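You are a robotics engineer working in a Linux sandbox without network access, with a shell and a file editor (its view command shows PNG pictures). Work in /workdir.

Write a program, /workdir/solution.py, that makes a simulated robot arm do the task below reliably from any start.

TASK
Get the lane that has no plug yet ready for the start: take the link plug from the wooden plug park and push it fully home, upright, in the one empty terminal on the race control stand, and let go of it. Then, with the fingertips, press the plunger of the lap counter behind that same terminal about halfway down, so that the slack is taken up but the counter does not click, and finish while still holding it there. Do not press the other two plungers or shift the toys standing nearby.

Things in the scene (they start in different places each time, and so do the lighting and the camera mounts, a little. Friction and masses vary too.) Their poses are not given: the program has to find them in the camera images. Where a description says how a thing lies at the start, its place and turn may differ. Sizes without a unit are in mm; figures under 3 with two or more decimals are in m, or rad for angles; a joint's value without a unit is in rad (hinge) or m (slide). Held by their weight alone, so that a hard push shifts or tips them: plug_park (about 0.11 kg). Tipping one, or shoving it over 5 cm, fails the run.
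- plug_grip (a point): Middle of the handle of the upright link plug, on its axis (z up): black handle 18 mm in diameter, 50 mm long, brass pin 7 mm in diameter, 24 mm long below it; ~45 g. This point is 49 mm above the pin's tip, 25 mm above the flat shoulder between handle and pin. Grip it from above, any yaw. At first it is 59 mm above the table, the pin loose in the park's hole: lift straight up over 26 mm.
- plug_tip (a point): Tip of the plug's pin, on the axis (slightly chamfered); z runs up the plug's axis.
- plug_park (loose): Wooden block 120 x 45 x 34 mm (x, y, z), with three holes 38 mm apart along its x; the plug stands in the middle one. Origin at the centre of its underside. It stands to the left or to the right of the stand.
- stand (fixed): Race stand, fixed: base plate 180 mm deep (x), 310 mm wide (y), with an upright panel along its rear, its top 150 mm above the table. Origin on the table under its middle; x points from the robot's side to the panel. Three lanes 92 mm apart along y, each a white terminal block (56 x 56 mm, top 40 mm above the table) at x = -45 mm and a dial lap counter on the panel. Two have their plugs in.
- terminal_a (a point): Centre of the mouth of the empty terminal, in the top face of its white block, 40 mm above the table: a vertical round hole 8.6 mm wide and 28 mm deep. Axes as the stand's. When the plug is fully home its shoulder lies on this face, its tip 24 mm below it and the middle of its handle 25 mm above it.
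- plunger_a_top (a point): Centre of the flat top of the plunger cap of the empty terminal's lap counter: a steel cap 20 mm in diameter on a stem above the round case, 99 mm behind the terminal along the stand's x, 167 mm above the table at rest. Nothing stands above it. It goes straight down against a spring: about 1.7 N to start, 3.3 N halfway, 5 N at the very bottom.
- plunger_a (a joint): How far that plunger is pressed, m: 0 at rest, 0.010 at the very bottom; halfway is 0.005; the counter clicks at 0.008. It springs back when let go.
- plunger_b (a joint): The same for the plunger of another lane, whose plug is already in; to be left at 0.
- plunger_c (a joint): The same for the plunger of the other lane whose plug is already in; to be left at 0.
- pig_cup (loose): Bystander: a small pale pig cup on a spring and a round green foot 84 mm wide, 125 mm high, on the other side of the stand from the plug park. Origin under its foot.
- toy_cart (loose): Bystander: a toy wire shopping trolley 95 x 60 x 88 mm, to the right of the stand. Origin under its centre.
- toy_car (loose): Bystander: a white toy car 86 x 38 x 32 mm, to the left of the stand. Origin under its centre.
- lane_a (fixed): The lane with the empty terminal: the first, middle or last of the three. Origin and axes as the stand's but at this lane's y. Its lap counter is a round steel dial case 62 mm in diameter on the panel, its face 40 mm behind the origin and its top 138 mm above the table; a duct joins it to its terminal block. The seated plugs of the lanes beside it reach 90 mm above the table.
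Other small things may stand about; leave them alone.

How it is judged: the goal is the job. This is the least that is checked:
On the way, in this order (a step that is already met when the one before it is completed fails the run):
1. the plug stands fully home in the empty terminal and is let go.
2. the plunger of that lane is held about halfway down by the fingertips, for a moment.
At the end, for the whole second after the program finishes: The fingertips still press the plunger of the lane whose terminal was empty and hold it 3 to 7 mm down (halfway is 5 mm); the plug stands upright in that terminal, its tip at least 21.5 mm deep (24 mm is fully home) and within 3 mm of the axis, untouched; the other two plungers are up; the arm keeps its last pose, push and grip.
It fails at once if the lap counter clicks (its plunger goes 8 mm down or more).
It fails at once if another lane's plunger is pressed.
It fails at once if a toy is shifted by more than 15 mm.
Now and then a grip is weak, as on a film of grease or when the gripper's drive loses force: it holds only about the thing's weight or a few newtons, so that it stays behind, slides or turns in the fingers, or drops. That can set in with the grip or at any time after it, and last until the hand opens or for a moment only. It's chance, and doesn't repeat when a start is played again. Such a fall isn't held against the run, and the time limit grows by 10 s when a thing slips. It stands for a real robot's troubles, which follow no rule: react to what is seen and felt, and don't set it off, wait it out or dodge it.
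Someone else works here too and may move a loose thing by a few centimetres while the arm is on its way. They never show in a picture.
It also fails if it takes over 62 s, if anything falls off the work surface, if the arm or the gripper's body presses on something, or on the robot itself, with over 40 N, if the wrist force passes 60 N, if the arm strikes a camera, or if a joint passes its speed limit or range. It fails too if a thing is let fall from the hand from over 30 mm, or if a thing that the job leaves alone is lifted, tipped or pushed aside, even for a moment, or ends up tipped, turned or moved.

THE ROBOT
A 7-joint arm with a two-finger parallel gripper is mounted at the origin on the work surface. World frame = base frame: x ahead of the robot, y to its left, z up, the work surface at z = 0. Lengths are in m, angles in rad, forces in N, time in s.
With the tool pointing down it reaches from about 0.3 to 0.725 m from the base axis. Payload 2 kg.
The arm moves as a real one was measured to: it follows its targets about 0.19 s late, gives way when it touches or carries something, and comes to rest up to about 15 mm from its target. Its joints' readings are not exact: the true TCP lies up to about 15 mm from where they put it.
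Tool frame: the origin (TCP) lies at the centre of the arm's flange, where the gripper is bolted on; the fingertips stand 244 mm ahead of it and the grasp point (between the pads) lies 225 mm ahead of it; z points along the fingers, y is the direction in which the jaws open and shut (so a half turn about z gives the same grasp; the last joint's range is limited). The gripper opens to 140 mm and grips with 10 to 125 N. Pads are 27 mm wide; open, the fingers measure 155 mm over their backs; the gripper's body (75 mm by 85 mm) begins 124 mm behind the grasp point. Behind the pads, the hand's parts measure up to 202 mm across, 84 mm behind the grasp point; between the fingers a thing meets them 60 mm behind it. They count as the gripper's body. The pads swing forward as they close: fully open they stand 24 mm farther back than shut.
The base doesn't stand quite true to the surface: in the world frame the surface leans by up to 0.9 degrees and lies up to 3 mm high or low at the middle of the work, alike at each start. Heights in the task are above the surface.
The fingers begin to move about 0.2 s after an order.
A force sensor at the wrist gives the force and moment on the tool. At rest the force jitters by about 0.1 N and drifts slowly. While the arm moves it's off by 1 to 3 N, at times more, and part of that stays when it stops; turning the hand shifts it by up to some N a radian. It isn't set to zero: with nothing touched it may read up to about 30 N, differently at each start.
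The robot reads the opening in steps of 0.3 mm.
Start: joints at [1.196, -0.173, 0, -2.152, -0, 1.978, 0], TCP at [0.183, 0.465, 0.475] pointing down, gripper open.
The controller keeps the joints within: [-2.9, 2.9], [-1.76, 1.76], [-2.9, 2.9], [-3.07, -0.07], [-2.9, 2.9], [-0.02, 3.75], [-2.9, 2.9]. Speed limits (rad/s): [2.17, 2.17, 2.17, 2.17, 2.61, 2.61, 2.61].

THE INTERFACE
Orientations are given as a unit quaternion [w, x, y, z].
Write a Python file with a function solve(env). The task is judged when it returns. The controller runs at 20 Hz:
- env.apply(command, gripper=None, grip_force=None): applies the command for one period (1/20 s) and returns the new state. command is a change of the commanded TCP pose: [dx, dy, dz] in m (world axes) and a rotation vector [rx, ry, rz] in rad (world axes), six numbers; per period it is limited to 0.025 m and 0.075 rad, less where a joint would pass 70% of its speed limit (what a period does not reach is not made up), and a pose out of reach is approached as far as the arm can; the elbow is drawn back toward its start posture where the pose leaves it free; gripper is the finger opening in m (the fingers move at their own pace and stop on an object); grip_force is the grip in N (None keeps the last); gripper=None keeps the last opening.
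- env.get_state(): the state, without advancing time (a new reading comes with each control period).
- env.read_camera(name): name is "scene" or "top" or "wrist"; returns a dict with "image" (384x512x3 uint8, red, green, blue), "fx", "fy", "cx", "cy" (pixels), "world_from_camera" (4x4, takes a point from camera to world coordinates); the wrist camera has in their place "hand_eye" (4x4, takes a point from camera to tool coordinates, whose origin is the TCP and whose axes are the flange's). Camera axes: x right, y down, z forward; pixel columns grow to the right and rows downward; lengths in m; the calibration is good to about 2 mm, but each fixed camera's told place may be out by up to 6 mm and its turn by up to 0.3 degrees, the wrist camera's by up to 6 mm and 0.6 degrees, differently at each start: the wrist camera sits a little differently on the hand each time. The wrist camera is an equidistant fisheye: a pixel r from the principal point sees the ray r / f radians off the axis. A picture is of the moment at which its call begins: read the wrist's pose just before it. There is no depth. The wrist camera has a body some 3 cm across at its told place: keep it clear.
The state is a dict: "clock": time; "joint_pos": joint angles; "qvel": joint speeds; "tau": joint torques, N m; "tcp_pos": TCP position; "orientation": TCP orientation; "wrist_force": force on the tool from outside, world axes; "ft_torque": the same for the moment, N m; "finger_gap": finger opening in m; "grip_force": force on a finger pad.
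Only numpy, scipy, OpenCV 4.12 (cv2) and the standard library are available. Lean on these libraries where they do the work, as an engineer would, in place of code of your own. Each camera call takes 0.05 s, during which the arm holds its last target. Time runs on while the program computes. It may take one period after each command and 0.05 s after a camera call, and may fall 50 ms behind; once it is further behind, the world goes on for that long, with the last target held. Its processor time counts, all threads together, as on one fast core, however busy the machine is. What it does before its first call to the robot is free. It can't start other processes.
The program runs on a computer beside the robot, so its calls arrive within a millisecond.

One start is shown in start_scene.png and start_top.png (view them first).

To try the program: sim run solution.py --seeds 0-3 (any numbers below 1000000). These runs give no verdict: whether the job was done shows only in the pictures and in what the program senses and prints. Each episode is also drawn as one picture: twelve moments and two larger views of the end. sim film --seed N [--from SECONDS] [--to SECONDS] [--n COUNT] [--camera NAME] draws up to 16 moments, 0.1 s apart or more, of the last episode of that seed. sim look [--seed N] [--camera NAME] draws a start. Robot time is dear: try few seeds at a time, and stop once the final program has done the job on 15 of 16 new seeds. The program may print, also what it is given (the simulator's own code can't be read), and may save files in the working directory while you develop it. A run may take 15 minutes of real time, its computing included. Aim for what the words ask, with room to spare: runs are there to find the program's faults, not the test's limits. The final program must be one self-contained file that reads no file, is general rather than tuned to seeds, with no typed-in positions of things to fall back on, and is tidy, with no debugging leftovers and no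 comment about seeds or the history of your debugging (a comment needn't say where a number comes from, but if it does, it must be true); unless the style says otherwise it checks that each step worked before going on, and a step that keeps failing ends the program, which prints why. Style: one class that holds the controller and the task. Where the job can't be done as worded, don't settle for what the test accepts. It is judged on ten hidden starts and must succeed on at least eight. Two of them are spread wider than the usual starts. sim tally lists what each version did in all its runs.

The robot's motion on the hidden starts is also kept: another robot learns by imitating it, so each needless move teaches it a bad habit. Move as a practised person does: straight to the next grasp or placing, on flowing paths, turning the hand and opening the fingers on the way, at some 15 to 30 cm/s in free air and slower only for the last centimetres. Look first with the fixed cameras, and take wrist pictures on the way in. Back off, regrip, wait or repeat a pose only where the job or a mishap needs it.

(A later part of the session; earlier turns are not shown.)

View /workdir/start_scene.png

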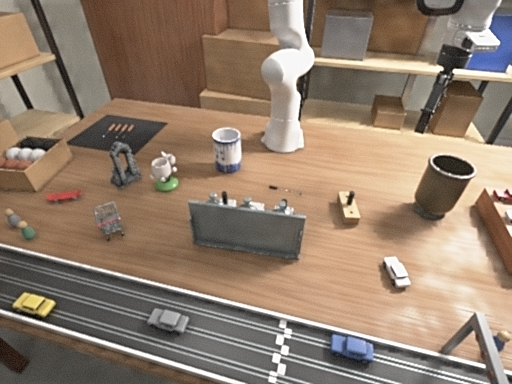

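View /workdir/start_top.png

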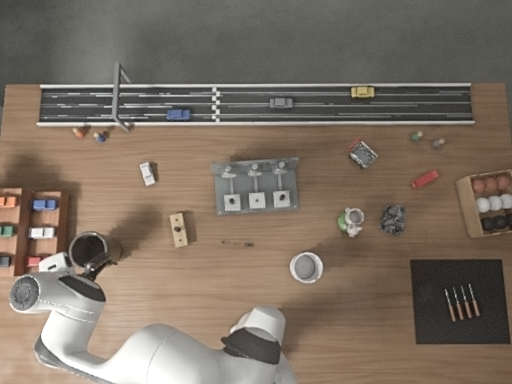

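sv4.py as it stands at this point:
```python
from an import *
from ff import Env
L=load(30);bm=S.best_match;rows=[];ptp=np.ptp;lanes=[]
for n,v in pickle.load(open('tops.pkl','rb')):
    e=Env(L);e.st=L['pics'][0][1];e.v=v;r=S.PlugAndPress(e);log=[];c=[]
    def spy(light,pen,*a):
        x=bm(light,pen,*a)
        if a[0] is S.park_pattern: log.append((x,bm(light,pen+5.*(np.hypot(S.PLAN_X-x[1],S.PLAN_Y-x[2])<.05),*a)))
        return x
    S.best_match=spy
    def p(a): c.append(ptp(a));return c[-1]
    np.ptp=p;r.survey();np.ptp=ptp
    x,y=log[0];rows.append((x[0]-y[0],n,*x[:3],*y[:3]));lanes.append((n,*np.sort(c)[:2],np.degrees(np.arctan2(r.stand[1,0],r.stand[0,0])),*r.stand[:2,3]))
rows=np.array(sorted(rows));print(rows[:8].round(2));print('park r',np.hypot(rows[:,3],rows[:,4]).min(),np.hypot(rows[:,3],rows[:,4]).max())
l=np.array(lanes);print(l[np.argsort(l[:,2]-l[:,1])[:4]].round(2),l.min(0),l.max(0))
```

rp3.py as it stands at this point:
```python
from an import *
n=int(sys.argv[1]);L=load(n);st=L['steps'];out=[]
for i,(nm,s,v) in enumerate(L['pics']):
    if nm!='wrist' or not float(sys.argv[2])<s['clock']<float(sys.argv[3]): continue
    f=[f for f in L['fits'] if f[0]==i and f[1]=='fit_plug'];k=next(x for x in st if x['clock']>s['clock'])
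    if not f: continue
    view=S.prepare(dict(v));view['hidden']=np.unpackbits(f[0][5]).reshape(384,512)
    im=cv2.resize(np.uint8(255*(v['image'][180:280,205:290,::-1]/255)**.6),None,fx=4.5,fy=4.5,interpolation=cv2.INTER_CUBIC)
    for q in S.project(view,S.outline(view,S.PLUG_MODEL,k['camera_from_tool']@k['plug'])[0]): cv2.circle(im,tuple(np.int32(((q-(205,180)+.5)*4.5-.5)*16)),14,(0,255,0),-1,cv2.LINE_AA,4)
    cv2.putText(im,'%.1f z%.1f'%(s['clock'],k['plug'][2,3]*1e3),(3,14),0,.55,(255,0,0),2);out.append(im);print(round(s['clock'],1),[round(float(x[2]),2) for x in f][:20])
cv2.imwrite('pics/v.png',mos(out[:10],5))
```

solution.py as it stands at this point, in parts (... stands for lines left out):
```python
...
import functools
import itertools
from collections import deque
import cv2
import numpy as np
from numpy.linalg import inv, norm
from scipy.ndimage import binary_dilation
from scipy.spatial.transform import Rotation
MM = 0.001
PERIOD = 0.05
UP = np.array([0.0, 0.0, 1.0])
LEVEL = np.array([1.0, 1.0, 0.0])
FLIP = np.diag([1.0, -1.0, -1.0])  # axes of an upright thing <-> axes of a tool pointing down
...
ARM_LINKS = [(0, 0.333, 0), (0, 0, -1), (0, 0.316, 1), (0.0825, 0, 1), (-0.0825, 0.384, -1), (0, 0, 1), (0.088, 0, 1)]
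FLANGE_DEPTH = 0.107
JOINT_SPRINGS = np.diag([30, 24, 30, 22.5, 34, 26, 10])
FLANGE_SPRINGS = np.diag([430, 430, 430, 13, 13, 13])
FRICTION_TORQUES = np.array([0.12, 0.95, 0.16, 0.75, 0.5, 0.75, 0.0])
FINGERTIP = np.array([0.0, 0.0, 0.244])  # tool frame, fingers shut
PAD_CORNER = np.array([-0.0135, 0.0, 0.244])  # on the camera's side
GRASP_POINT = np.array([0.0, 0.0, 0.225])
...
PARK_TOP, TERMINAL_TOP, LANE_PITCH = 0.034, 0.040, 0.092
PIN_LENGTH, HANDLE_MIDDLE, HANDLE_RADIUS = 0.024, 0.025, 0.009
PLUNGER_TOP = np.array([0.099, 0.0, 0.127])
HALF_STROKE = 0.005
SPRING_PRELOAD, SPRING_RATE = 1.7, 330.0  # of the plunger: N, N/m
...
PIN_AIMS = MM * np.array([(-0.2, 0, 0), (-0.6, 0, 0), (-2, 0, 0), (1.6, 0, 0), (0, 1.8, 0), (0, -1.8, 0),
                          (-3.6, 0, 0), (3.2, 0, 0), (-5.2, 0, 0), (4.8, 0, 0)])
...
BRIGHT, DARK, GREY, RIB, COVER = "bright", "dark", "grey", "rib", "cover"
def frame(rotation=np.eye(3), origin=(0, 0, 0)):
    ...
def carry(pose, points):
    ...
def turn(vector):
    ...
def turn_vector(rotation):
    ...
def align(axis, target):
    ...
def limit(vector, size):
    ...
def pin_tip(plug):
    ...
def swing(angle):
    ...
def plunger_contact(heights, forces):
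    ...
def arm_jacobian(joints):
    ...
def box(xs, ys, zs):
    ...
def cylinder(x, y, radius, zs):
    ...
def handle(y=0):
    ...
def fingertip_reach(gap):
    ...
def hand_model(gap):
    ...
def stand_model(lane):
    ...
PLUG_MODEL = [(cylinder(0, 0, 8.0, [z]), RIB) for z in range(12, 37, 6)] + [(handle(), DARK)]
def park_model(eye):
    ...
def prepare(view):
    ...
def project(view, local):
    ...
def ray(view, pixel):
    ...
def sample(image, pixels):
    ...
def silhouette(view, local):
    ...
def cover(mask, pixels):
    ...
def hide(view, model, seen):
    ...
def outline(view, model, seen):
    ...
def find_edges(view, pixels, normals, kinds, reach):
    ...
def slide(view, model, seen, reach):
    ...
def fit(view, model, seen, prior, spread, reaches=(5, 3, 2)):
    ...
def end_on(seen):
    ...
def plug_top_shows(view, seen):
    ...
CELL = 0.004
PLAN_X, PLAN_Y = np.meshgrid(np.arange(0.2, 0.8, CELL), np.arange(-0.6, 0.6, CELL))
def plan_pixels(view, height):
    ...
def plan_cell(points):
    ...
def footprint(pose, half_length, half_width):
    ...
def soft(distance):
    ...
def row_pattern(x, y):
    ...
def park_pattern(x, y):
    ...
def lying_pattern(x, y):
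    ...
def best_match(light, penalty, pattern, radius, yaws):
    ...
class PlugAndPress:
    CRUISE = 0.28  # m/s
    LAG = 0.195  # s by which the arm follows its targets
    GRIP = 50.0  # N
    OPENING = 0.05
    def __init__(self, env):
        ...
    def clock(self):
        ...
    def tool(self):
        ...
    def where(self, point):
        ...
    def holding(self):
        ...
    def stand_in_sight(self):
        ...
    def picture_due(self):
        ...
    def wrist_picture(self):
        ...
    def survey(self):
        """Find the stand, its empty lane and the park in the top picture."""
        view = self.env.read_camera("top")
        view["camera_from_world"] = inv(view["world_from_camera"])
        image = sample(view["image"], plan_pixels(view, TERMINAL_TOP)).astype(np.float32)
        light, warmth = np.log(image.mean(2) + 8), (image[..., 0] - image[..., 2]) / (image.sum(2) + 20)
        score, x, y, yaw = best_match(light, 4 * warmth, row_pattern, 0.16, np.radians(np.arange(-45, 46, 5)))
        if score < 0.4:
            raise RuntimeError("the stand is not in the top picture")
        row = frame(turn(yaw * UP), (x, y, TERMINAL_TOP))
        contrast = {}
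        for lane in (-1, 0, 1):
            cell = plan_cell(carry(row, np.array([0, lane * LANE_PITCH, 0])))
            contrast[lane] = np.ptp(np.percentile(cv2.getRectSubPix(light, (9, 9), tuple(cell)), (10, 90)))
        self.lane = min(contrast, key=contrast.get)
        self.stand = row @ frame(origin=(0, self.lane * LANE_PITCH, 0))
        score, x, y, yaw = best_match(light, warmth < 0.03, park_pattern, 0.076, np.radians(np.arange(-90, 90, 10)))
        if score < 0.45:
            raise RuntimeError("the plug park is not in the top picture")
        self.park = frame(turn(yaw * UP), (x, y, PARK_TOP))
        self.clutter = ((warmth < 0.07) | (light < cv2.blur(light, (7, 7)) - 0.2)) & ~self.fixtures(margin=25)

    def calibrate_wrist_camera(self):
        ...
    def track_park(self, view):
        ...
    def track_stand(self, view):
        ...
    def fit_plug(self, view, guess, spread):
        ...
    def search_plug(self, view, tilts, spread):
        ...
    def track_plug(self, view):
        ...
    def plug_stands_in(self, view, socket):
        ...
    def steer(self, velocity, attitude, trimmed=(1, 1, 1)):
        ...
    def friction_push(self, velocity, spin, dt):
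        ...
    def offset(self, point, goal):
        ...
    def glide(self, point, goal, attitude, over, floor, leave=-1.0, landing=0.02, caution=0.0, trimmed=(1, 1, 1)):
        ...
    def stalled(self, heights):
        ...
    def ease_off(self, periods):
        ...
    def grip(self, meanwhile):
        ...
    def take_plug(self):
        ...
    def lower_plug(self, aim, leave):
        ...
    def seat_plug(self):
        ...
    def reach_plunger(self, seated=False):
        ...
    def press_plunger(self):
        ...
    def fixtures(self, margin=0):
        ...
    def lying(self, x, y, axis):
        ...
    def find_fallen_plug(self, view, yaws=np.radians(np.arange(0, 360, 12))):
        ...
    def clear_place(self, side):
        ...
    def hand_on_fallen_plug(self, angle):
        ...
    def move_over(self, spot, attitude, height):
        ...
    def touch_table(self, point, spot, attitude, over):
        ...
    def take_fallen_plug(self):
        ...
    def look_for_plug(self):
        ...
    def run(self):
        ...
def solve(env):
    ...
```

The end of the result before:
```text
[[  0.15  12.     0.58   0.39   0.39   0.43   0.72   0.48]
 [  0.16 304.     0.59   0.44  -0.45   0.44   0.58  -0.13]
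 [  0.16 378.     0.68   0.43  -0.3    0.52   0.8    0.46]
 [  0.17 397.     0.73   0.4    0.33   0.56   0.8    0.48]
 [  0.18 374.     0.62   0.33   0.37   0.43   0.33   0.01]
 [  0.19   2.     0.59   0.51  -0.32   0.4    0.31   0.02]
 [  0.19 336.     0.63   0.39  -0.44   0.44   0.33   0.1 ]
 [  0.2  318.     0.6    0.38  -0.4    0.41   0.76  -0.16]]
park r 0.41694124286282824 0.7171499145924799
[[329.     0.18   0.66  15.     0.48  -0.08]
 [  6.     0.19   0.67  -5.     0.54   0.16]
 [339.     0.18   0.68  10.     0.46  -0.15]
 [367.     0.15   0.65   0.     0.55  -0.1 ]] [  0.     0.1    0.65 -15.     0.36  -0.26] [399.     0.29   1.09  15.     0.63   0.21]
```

```bash
cd /workdir && python3 - <<'E'
s=open('solution.py').read()
a='''        score, x, y, yaw = best_match(light, warmth < 0.03, park_pattern'''
assert a in s
s=s.replace(a,'''        ruled_out = (warmth < 0.03) | (np.hypot(PLAN_X, PLAN_Y) > 0.82)  # not wood, or out of reach
        score, x, y, yaw = best_match(light, ruled_out, park_pattern''')
open('solution.py','w').write(s)
E
python3 sv4.py | head -4; sim run solution.py --seeds 200,400-407 | tee d/f1.txt | grep -v -e printed: -e drawn | sed 's/peaks (forces smoothed.*limit)://'; sim tally | tail -1
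```

```text
[[  0.16 304.     0.59   0.44  -0.45   0.44   0.58  -0.13]
 [  0.18 374.     0.62   0.33   0.37   0.43   0.33   0.01]
 [  0.19   2.     0.59   0.51  -0.32   0.4    0.31   0.02]
 [  0.19 336.     0.63   0.39  -0.44   0.44   0.33   0.1 ]
seed 200: ran (12.62 s, 0.27 s of it while the program computed)
   {'wrist_N': 8.38, 'joint_speed': 0.35}
    Plug seated; plunger 4.7 mm down against 3.0 N
seed 400: ran (13.26 s, 0.26 s of it while the program computed)
   {'wrist_N': 10.36, 'joint_speed': 0.36}
    Plug seated; plunger 4.8 mm down against 2.8 N
seed 401: ran (12.42 s, 0.27 s of it while the program computed)
   {'wrist_N': 10.22, 'joint_speed': 0.31}
    Plug seated; plunger 4.9 mm down against 3.0 N
seed 402: ran (12.27 s, 0.27 s of it while the program computed)
   {'wrist_N': 8.05, 'joint_speed': 0.32}
    Plug seated; plunger 4.8 mm down against 3.5 N
seed 403: ran (16.07 s, 0.27 s of it while the program computed)
   {'wrist_N': 8.76, 'joint_speed': 0.38}
    Plug seated; plunger 4.9 mm down against 3.2 N
seed 404: ran (15.26 s, 0.26 s of it while the program computed)
   {'wrist_N': 8.04, 'joint_speed': 0.33}
    Plug seated; plunger 4.9 mm down against 3.3 N
seed 405: ran (12.71 s, 0.26 s of it while the program computed)
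   {'wrist_N': 9.38, 'joint_speed': 0.37}
    Plug seated; plunger 4.9 mm down against 3.1 N
seed 406: ran (13.61 s, 0.26 s of it while the program computed)
   {'wrist_N': 10.83, 'joint_speed': 0.31}
    Plug seated; plunger 4.9 mm down against 3.1 N
seed 407: ran (15.58 s, 0.28 s of it while the program computed)
   {'wrist_N': 8.64, 'joint_speed': 0.35}
    Plug seated; plunger 4.9 mm down against 3.4 N
9 run
version 20, solution.py as it stands: 9 runs, on seeds 200,400-407; peak wrist force 11 N, highest fall 0 mm, largest shift of a thing to be left alone 2 mm
```

```bash
cd /workdir && sim run solution.py --seeds 408-415 | tee d/f2.txt | grep -v -e printed: -e drawn | sed 's/peaks (forces smoothed.*limit)://'; sim tally; python3 -c "
import cv2,re,numpy as np
fs=re.findall(r'seed (4\d\d) drawn, picture: (\S+)',open('d/f1.txt').read()+open('d/f2.txt').read())
ims=[]
for n,f in fs:
    im=cv2.resize(cv2.imread(f)[675+90:675+330,140:460],None,fx=1.5,fy=1.5,interpolation=cv2.INTER_CUBIC);cv2.putText(im,n,(4,20),0,.7,(255,0,0),2);ims.append(im)
cv2.imwrite('pics/v.png',np.vstack([np.hstack(ims[i:i+4]) for i in range(0,16,4)]))"
```

View /workdir/pics/v.png

```text
seed 408: ran (14.81 s, 0.26 s of it while the program computed)
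   {'wrist_N': 8.81, 'joint_speed': 0.34}
    Plug seated; plunger 5.0 mm down against 3.0 N
seed 409: ran (13.65 s, 0.25 s of it while the program computed)
   {'wrist_N': 10.62, 'joint_speed': 0.33}
    Plug seated; plunger 4.9 mm down against 3.2 N
seed 410: ran (13.62 s, 0.27 s of it while the program computed)
   {'wrist_N': 9.22, 'joint_speed': 0.36}
    Plug seated; plunger 4.9 mm down against 2.9 N
seed 411: ran (13.36 s, 0.26 s of it while the program computed)
   {'wrist_N': 10.53, 'joint_speed': 0.33}
    Plug seated; plunger 4.8 mm down against 2.9 N
seed 412: ran (15.06 s, 0.26 s of it while the program computed)
   {'wrist_N': 8.98, 'joint_speed': 0.32}
    Plug seated; plunger 4.9 mm down against 3.3 N
seed 413: ran (12.95 s, 0.25 s of it while the program computed)
   {'wrist_N': 8.95, 'joint_speed': 0.33}
    Plug seated; plunger 4.9 mm down against 3.3 N
seed 414: ran (12.71 s, 0.26 s of it while the program computed)
   {'wrist_N': 7.81, 'joint_speed': 0.36}
    Plug seated; plunger 4.9 mm down against 3.4 N
seed 415: ran (14.63 s, 0.28 s of it while the program computed)
   {'wrist_N': 9.47, 'joint_speed': 0.33}
    Plug seated; plunger 4.9 mm down against 3.3 N
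8 run
versions 1-8: 40 runs
version 9, dev.py: 4 runs, on seeds 20,22-24; peak wrist force 18 N, highest fall 108 mm, largest shift of a thing to be left alone 4 mm
version 10, dev.py: 4 runs, on seeds 30-33; peak wrist force 8 N, highest fall 4 mm, largest shift of a thing to be left alone 3 mm
version 11, dev.py: 3 runs, on seeds 22,24-25; peak wrist force 16 N, highest fall 95 mm, largest shift of a thing to be left alone 1 mm
version 12, dev.py: 2 runs, on seeds 24,26; peak wrist force 16 N, highest fall 96 mm, largest shift of a thing to be left alone 1 mm
version 13, solution.py: 8 runs, on seeds 100-107; peak wrist force 12 N, highest fall 0 mm, largest shift of a thing to be left alone 2 mm
version 14, dev.py: 1 runs, on seeds 104; peak wrist force 3 N, highest fall 0 mm, largest shift of a thing to be left alone 0 mm
version 15, dev.py: 1 runs, on seeds 104; peak wrist force 3 N, highest fall 0 mm, largest shift of a thing to be left alone 0 mm
version 16, dev.py: 1 runs, on seeds 104; peak wrist force 11 N, highest fall 0 mm, largest shift of a thing to be left alone 0 mm
version 17, dev.py: 2 runs, on seeds 34,104; peak wrist force 11 N, highest fall 2 mm, largest shift of a thing to be left alone 1 mm
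version 18, solution.py: 8 runs, on seeds 200-207; peak wrist force 12 N, highest fall 0 mm, largest shift of a thing to be left alone 1 mm
version 19, dev.py: 1 runs, on seeds 200; peak wrist force 0 N, highest fall 0 mm, largest shift of a thing to be left alone 0 mm
version 20, solution.py as it stands: 17 runs, on seeds 200,400-415; peak wrist force 11 N, highest fall 0 mm, largest shift of a thing to be left alone 2 mm
```

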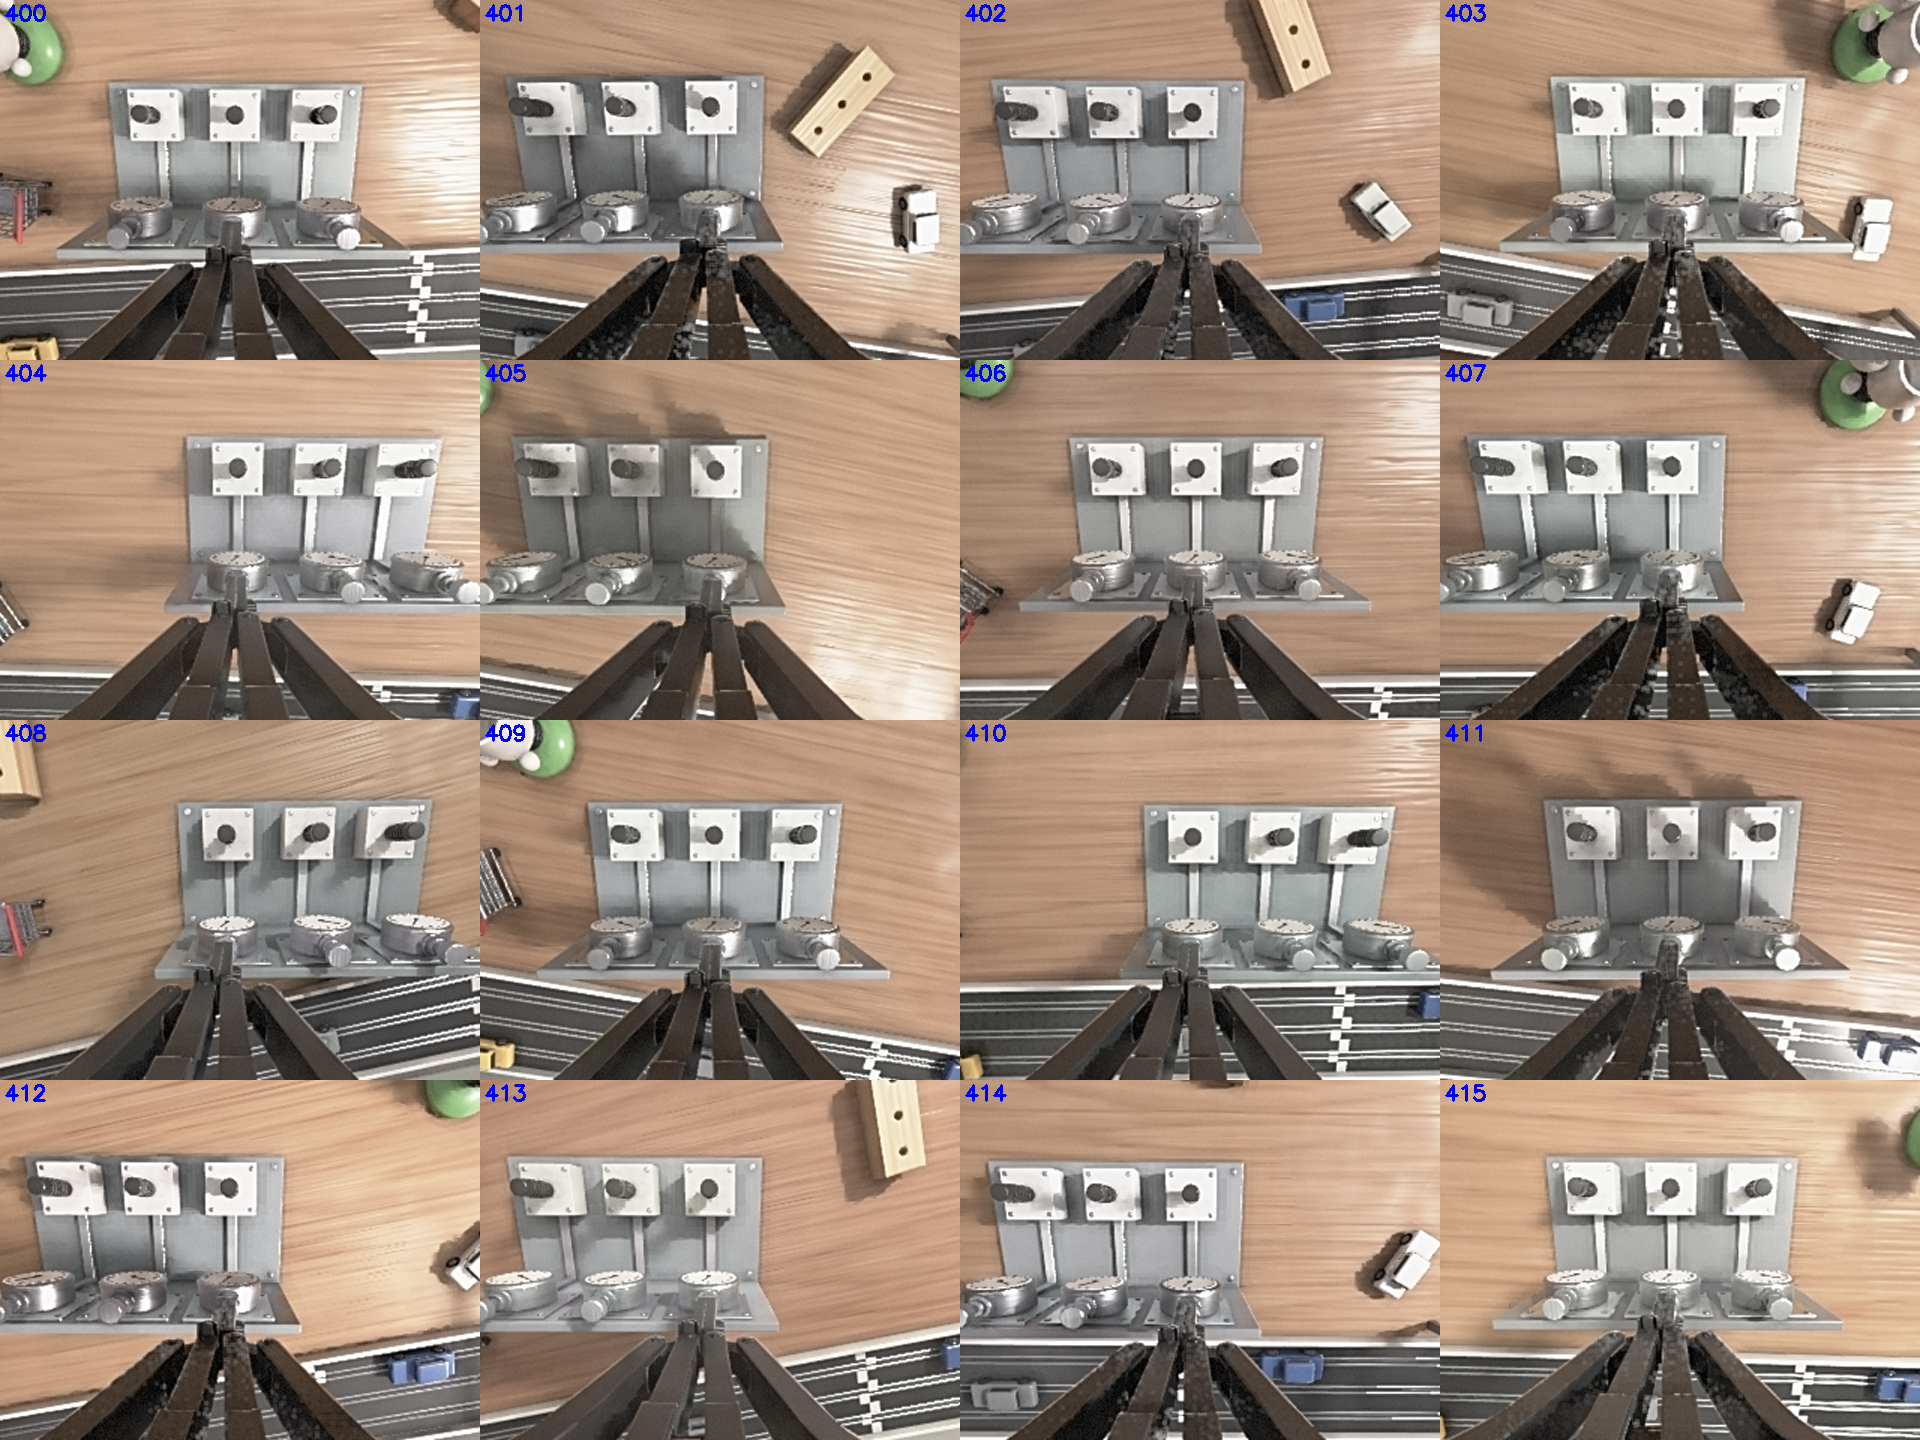

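```bash
cd /workdir && grep -n -i -e 'print(' -e seed -e 'open(' -e pickle -e debug solution.py; python3 -m pyflakes solution.py 2>&1 | head; awk 'length>120' solution.py | wc -l; wc -l solution.py; sim tally | tail -1
```

```text
340:def footprint(pose, half_length, half_width):
725:            print("The pin stopped short of home; lifting it to try again.")
773:        print("Plug seated;", report)
780:        return footprint(middle, 90 + margin, 155 + margin) | footprint(self.park, 60 + margin, 22 + margin)
794:        panel = footprint(self.stand @ frame(origin=(0.13, -self.lane * LANE_PITCH, 0)), 60, 210)
913:            print("The plug is neither held nor home; looking for it.")
922:        print("Stopped:", reason)
0
922 solution.py
version 20, solution.py as it stands: 17 runs, on seeds 200,400-415; peak wrist force 11 N, highest fall 0 mm, largest shift of a thing to be left alone 2 mm
```

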